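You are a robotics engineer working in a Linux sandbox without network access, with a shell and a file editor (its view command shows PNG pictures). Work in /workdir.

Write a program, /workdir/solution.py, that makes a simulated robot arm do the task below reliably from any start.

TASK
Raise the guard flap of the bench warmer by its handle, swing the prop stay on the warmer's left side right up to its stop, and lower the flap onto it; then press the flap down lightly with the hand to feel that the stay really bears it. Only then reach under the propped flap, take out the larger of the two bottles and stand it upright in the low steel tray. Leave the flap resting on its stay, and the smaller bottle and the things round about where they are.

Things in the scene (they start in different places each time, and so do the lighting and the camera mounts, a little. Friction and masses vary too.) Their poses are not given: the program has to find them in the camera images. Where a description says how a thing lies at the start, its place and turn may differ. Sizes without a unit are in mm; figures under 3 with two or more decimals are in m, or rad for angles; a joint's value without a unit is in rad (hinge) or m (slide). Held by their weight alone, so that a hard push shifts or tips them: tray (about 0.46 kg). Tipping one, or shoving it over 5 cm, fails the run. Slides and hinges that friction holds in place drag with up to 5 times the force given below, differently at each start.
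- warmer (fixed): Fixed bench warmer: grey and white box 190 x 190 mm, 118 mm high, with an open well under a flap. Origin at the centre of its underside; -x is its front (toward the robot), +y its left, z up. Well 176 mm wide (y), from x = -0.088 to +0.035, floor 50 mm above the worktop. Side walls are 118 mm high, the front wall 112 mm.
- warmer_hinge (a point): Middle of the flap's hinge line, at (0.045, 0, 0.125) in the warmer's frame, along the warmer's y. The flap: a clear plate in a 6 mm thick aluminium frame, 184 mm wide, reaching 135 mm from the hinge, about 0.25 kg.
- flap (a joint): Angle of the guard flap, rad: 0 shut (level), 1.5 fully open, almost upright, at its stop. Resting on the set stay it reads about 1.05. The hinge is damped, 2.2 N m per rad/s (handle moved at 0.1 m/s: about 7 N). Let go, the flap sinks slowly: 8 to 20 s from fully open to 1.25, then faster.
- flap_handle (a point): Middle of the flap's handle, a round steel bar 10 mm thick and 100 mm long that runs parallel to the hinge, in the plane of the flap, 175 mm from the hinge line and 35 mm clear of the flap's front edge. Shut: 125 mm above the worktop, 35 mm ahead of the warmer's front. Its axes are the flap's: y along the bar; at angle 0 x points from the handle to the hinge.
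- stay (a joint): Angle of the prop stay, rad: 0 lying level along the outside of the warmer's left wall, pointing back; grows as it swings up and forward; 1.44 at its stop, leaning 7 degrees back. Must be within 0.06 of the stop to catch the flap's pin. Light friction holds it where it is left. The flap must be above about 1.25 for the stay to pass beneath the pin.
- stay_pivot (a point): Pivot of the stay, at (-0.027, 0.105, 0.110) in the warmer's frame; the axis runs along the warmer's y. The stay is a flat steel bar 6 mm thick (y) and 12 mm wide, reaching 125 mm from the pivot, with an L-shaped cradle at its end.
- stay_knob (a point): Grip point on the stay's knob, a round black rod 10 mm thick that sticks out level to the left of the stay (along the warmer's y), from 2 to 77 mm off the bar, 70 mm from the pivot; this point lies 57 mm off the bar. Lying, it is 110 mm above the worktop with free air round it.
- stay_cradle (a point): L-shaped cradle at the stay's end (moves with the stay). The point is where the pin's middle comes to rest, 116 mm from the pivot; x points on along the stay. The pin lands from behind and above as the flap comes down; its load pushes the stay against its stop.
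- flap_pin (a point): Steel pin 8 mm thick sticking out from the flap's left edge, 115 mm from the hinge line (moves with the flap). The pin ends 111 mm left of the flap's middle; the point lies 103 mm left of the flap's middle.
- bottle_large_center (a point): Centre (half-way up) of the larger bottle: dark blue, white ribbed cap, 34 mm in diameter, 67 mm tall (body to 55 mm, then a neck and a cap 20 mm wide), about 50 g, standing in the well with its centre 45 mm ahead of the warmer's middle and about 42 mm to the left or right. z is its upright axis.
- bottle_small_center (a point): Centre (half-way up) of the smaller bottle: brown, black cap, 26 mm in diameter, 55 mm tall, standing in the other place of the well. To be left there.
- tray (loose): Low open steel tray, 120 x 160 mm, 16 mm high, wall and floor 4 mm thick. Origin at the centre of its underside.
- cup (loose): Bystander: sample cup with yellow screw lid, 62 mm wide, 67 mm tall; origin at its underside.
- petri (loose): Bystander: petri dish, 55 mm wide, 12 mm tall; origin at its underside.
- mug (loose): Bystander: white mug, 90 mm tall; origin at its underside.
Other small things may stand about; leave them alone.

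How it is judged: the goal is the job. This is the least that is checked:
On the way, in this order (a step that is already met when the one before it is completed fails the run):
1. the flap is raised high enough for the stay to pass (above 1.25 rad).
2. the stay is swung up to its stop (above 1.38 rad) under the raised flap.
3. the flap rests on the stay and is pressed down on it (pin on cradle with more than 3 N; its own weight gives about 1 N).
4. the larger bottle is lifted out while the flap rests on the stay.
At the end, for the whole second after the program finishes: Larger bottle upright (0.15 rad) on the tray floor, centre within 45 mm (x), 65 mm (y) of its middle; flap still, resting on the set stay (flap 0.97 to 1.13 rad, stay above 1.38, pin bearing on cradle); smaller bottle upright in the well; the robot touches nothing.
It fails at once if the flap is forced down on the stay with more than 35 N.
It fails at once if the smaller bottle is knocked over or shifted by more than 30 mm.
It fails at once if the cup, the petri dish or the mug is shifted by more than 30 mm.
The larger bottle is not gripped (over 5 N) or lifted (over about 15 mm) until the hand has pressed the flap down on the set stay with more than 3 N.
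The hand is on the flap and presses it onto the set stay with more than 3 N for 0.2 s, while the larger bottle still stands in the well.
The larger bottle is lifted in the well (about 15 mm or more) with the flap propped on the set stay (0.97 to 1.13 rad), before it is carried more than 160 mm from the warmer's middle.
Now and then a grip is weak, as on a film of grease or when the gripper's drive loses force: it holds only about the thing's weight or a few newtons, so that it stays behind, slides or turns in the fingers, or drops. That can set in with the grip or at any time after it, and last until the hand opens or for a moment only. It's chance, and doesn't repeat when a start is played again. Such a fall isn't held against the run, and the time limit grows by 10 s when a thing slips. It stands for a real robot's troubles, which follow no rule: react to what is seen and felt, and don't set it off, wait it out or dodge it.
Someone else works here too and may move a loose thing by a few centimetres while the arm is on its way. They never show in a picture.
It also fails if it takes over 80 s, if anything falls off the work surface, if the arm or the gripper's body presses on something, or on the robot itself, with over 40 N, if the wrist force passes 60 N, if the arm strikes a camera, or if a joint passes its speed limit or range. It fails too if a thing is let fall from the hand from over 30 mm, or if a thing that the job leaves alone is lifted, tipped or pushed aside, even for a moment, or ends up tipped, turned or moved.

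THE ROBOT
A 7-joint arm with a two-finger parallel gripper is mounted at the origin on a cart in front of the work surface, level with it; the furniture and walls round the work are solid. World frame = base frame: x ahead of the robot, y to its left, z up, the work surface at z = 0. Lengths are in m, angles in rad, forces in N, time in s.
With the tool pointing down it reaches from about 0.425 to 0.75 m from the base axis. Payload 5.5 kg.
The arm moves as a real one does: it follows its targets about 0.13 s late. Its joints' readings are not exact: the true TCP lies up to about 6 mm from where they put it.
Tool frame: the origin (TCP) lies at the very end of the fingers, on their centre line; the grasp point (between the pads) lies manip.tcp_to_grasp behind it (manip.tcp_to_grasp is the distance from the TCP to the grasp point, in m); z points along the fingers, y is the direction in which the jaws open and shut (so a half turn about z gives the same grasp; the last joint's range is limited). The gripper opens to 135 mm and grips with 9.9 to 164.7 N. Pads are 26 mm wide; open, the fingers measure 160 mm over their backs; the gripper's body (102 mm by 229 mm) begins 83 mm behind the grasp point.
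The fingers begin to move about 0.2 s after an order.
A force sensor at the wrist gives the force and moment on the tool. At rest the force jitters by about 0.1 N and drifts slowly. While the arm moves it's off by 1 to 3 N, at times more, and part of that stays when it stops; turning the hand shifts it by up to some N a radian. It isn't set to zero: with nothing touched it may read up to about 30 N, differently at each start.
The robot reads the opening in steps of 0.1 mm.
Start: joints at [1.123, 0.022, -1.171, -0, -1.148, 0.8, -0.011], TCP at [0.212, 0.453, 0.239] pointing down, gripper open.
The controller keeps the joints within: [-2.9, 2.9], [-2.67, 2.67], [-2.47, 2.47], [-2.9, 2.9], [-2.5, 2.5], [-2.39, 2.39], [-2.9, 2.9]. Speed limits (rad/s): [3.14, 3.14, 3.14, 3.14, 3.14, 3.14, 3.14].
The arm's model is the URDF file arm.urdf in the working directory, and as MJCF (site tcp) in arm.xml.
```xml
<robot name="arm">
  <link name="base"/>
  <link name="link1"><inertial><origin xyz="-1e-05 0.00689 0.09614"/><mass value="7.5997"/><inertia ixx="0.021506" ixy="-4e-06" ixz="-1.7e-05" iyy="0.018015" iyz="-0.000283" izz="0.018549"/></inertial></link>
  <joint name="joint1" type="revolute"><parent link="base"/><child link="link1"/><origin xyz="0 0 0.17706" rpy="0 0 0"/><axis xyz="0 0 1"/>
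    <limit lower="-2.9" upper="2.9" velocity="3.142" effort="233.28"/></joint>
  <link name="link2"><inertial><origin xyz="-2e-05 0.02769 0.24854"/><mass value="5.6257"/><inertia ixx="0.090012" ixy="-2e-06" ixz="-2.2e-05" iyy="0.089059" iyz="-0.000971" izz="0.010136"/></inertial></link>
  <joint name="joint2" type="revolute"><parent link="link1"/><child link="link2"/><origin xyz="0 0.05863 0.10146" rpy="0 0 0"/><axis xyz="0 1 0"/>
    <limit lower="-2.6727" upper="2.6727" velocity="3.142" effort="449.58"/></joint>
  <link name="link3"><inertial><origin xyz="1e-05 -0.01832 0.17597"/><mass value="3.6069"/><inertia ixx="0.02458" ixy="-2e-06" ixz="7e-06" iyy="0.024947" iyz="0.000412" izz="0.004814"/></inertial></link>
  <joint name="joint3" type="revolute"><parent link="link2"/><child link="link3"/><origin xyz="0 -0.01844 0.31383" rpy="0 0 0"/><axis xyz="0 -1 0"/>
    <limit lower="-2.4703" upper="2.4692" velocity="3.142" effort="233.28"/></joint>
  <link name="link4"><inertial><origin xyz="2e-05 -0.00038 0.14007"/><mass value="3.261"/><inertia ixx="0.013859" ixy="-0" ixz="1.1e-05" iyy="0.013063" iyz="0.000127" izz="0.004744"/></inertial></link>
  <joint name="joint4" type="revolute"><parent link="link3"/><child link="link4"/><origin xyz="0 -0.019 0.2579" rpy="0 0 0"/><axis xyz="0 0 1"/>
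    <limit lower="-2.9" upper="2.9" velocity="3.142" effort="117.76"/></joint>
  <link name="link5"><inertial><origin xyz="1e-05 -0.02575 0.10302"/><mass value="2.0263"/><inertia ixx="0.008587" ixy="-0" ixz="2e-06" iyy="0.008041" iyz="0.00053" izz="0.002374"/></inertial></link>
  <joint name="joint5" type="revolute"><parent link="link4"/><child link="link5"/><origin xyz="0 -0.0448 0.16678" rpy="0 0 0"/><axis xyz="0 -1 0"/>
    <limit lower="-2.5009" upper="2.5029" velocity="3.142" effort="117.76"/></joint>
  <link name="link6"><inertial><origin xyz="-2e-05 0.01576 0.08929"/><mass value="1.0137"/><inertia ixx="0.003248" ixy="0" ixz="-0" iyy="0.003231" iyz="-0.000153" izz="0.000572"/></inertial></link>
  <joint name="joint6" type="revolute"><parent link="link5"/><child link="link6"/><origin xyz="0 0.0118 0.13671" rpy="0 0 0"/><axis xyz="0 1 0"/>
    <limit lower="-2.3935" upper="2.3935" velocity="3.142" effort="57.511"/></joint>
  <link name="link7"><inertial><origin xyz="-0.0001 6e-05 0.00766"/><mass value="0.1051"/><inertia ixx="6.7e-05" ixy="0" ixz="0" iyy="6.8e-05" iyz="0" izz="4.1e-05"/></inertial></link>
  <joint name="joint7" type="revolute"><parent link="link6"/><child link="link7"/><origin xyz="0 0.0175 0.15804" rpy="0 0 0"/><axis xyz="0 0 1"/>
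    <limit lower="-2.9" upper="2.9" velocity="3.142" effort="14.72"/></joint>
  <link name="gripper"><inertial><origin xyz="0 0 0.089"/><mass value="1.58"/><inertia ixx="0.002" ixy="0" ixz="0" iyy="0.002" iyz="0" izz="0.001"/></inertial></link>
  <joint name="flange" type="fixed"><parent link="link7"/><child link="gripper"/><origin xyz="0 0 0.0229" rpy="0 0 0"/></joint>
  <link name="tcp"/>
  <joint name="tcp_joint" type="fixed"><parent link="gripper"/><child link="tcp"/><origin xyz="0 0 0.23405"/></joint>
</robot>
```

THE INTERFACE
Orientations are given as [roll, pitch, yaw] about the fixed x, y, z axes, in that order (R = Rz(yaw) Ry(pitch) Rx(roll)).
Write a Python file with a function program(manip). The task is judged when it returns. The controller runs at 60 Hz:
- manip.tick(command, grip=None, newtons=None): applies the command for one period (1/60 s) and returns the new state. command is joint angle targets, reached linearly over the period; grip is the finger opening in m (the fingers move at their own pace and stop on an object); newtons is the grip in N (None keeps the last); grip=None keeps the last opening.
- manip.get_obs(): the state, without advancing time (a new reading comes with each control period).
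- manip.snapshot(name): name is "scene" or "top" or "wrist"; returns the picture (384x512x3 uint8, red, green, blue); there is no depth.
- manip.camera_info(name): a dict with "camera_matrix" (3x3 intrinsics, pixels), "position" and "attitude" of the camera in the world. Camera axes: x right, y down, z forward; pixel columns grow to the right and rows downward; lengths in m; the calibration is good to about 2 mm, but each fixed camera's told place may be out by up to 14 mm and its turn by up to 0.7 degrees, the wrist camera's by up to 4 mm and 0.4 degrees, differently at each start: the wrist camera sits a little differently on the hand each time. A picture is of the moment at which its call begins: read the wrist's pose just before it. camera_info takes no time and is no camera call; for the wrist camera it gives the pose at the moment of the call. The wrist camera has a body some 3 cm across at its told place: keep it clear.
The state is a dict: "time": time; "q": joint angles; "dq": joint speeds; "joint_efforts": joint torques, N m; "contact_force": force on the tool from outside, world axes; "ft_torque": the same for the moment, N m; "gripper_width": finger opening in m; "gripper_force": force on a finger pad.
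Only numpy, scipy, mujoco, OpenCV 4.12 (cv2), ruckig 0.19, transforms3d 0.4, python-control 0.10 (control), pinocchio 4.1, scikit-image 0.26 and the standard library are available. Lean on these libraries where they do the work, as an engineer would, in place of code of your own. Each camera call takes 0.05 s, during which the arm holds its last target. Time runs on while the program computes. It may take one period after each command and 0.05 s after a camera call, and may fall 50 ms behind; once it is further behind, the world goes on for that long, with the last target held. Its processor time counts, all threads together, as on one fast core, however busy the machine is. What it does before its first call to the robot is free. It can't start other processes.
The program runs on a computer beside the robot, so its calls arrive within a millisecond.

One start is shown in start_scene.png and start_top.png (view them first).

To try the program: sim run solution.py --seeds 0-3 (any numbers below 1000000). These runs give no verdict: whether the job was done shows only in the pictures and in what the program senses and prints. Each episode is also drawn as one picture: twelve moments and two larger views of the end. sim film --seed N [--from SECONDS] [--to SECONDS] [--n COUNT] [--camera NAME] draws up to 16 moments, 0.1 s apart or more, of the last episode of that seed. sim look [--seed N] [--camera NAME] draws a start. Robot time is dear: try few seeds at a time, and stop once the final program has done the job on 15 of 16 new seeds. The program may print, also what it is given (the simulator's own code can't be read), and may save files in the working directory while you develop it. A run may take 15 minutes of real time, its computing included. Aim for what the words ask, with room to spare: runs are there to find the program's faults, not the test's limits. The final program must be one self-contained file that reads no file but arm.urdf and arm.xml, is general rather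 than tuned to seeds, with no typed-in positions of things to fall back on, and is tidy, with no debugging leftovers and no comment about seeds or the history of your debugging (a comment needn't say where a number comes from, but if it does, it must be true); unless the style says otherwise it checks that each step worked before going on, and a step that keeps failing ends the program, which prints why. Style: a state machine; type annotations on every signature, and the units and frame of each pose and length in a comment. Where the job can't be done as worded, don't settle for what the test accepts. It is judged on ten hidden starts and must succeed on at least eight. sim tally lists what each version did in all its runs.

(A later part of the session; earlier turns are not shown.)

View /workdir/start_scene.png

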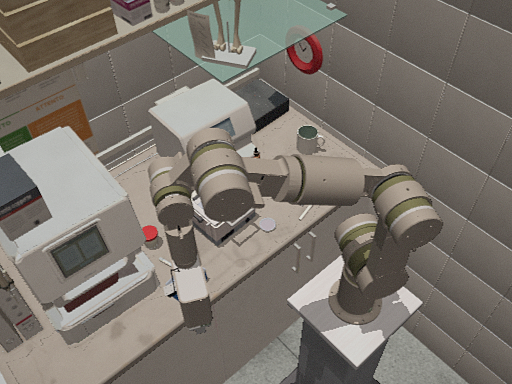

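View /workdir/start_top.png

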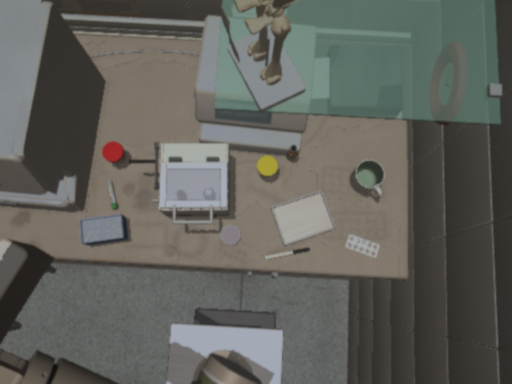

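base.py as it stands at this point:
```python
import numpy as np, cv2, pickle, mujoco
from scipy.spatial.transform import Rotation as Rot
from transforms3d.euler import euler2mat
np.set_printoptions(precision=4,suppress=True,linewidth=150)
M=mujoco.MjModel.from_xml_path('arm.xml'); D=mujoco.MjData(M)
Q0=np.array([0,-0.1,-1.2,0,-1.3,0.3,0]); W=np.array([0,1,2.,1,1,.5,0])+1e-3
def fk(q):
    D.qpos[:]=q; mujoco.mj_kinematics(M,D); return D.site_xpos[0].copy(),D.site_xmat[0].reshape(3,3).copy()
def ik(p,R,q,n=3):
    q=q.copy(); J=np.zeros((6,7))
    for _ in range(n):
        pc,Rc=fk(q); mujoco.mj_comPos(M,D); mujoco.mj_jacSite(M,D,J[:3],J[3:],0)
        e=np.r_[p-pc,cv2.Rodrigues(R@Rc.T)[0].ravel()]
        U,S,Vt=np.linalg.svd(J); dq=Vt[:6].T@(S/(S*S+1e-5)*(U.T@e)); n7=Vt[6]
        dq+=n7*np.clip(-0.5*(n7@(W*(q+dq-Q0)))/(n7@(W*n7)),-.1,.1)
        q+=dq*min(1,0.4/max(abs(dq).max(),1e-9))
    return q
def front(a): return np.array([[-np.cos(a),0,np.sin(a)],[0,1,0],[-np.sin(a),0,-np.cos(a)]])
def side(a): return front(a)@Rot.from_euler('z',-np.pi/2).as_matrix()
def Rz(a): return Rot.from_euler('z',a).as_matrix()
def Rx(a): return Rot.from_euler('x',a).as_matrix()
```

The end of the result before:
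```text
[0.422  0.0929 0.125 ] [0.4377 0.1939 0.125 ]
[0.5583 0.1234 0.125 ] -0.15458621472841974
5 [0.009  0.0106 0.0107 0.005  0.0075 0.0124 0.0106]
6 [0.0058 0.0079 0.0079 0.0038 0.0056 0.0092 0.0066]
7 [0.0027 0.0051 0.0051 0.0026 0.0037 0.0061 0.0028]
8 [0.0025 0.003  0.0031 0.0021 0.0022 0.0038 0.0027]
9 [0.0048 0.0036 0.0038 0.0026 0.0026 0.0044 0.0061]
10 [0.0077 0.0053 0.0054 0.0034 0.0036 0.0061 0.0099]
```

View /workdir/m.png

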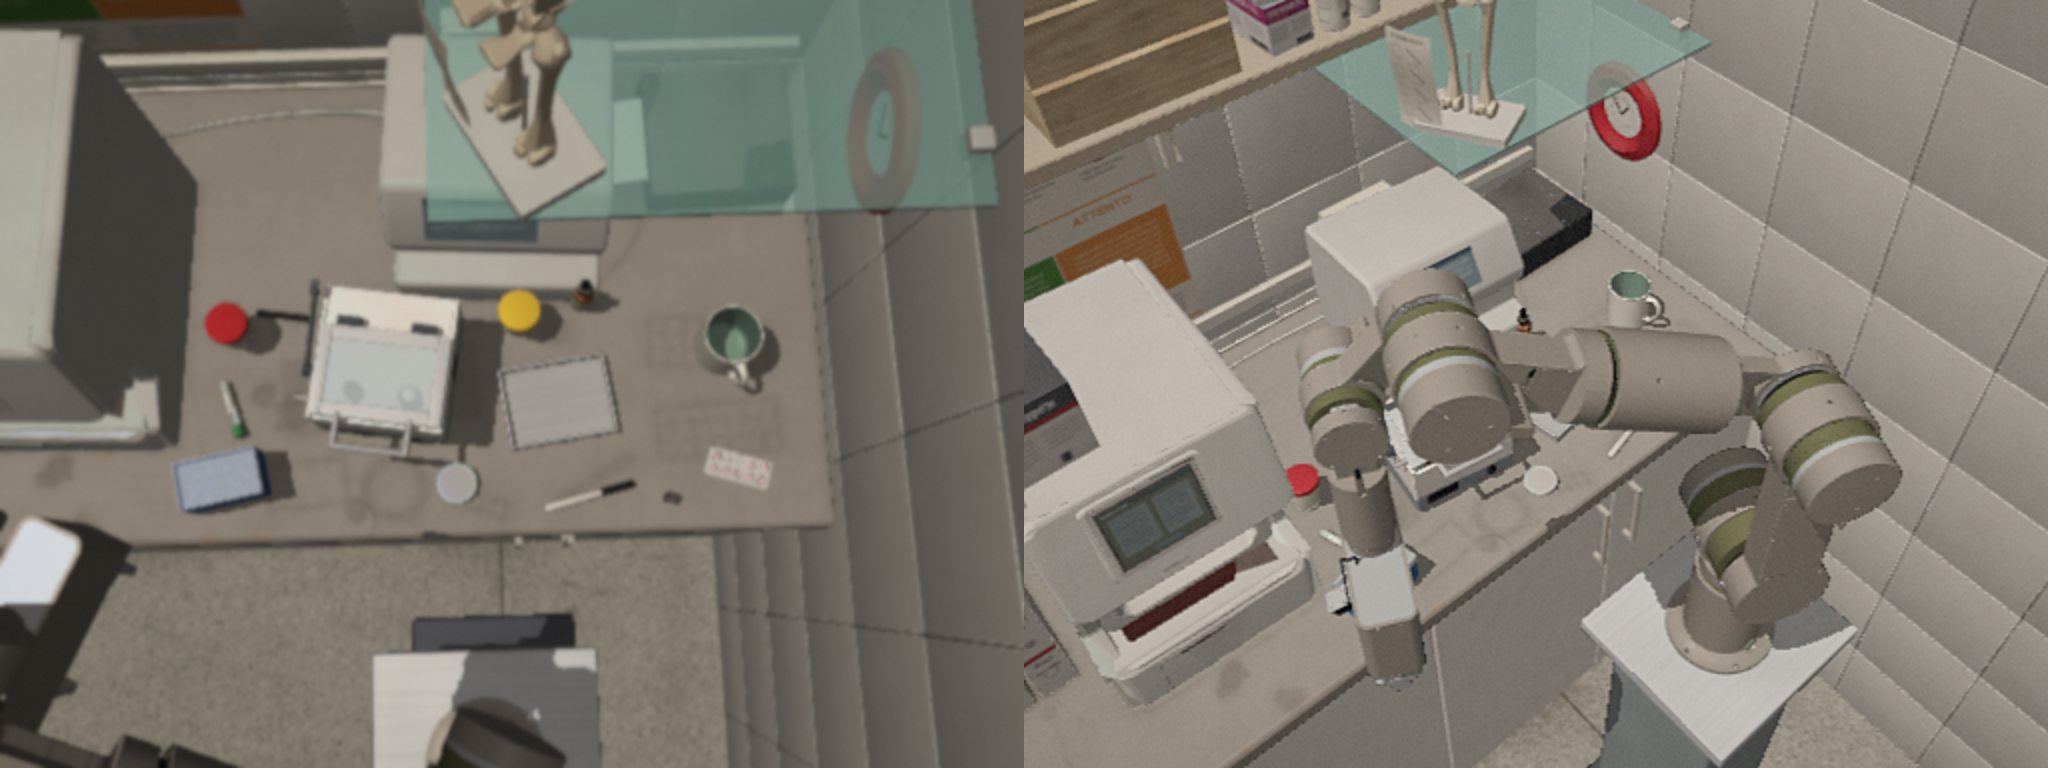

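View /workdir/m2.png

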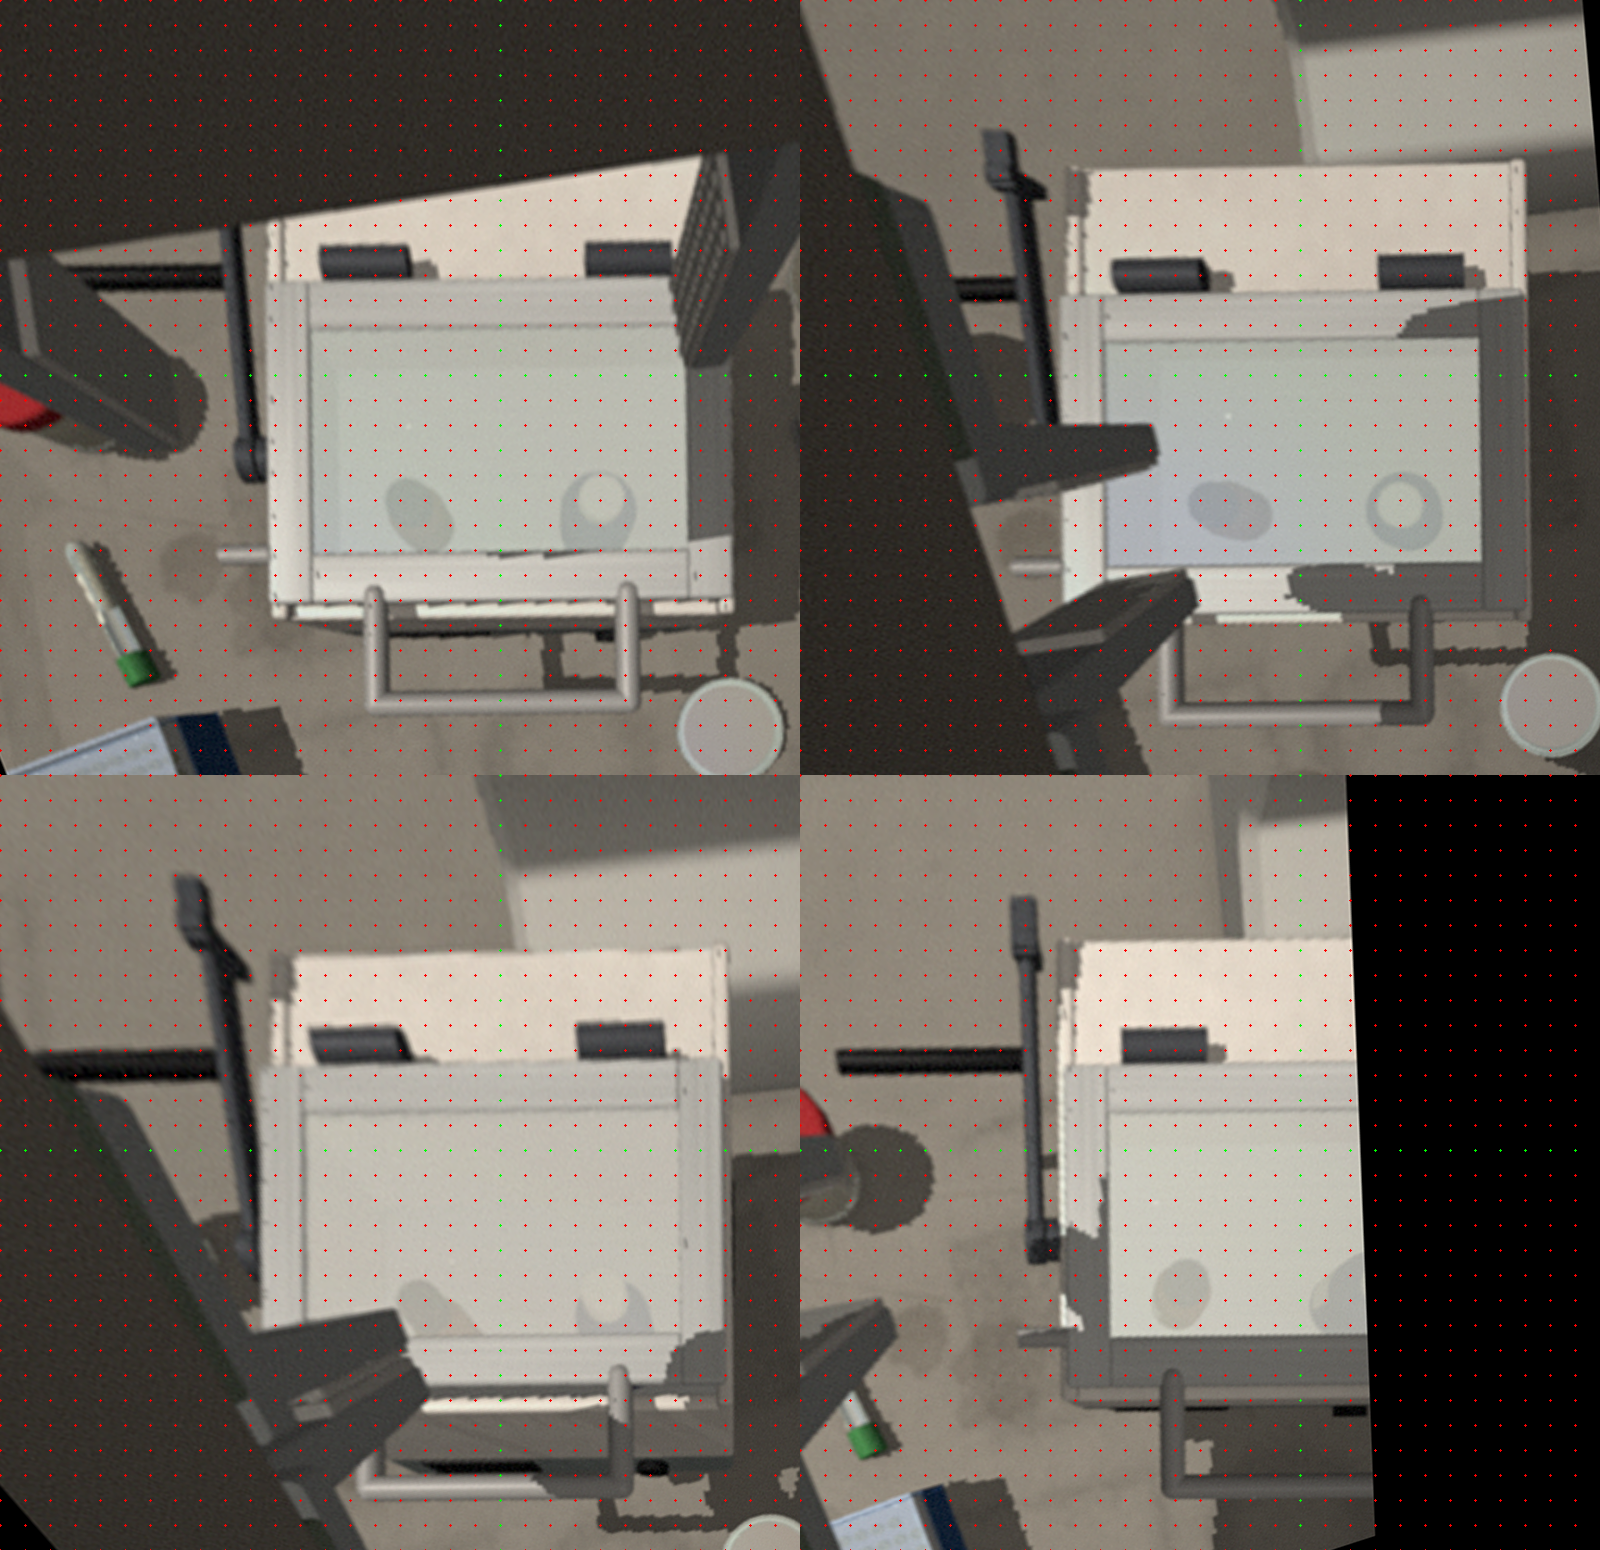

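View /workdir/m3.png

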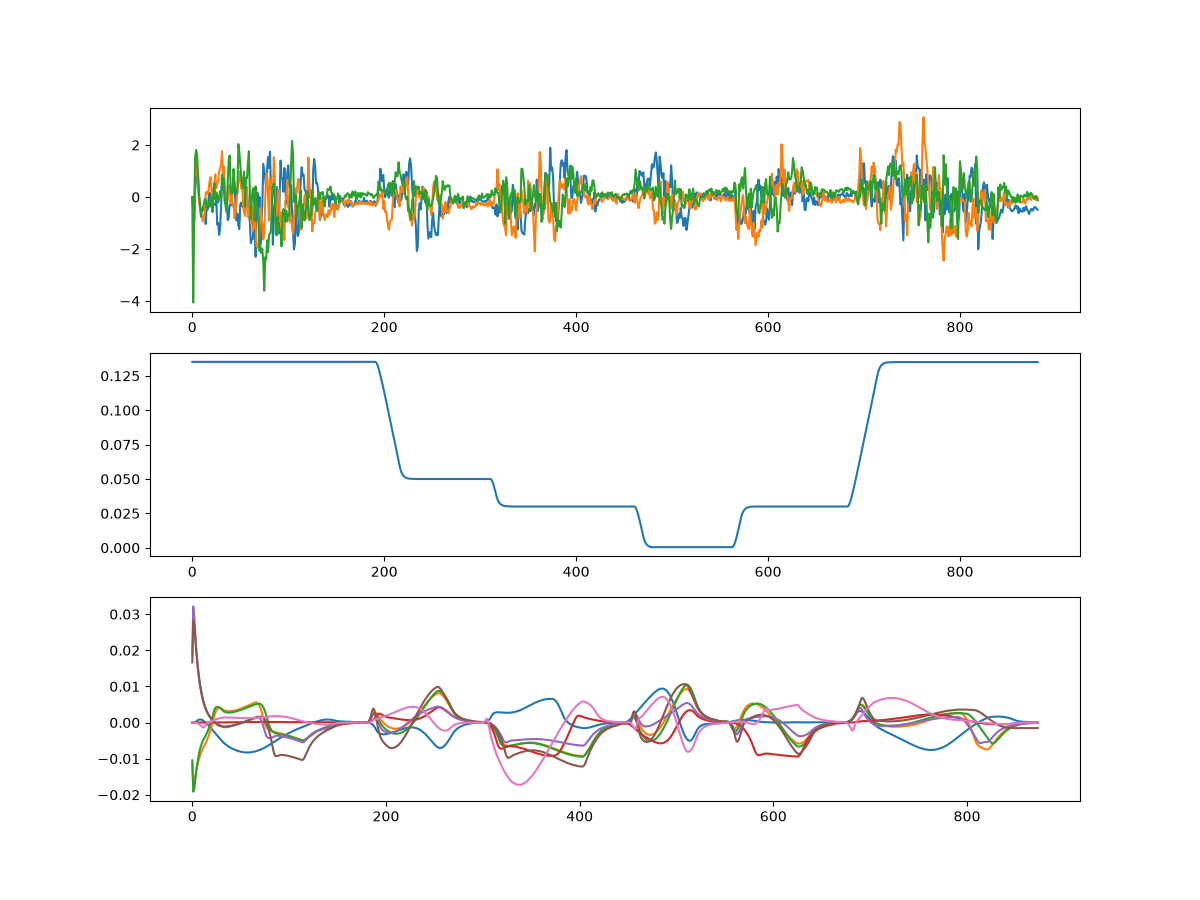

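```bash
cd /workdir; for s in $(seq 100 123); do sim look --seed $s --camera wrist | awk '{print $2}' | xargs -I{} mv {} d/w$s.png; sim look --seed $s --camera top | awk '{print $2}' | xargs -I{} mv {} d/t$s.png; done; cat > t.py <<'E'
from base import *
rec,log=pickle.load(open('d/survey2.pkl','rb'))
def ray(c,uv): return c['position'],euler2mat(*c['attitude'])@np.linalg.solve(c['camera_matrix'],[*uv,1])
def tri(*rs):
    A=0;b=0
    for o,d in rs:
        d=d/np.linalg.norm(d);P=np.eye(3)-np.outer(d,d);A=A+P;b=b+P@o
    return np.linalg.solve(A,b)
def plane(c,uv,z): o,d=ray(c,uv); return o+d*(z-o[2])/d[2]
top=rec[0][2];sc=rec[1][2]
for n,a,b in [('left top front',(52,348),(1256,402)),('left top back',(80,35),(1140,262)),('left tray',(155,382),(1290,520)),('shelf',(427,220),(1460,172)),('back top L',(385,190),(1378,278)),('red',(226,323),(1302,478)),('mug',(733,335),(1629,287)),('dropper',(584,285),(1524,311))]:
    print(n,tri(ray(top,np.array(a)/2),ray(sc,(np.array(b)-[1024,0])/2)))
for uv in [(196,185),(180,445),(400,288),(830,523),(140,545)]: print(plane(top,np.array(uv)/2,0))
ims=[cv2.imread(f'd/w{s}.png') for s in range(100,106)]
cv2.imwrite('m.png',np.vstack([cv2.convertScaleAbs(cv2.resize(i[205:305,90:],None,fx=3,fy=3,interpolation=cv2.INTER_CUBIC),alpha=1.8) for i in ims]))
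ims=[cv2.imread(f'd/t{s}.png')[110:290,70:410] for s in range(100,124)]
cv2.imwrite('m2.png',cv2.resize(np.vstack([np.hstack(ims[i:i+4]) for i in range(0,24,4)]),None,fx=1.4,fy=1.4))
E
python t.py
```

View /workdir/m.png

View /workdir/m2.png

```text
left top front [0.5161 0.4516 0.4068]
left top back [0.8884 0.4388 0.4012]
left tray [0.5408 0.4516 0.0927]
shelf [0.6034 0.0282 0.5219]
back top L [0.7539 0.1056 0.2478]
red [0.6442 0.3744 0.0248]
mug [ 0.608  -0.3822  0.0171]
dropper [ 0.6832 -0.1632  0.0392]
[0.8826 0.4388 0.    ]
[0.4697 0.4501 0.    ]
[0.7029 0.1187 0.    ]
[ 0.3245 -0.5066  0.    ]
[0.3236 0.5039 0.    ]
```

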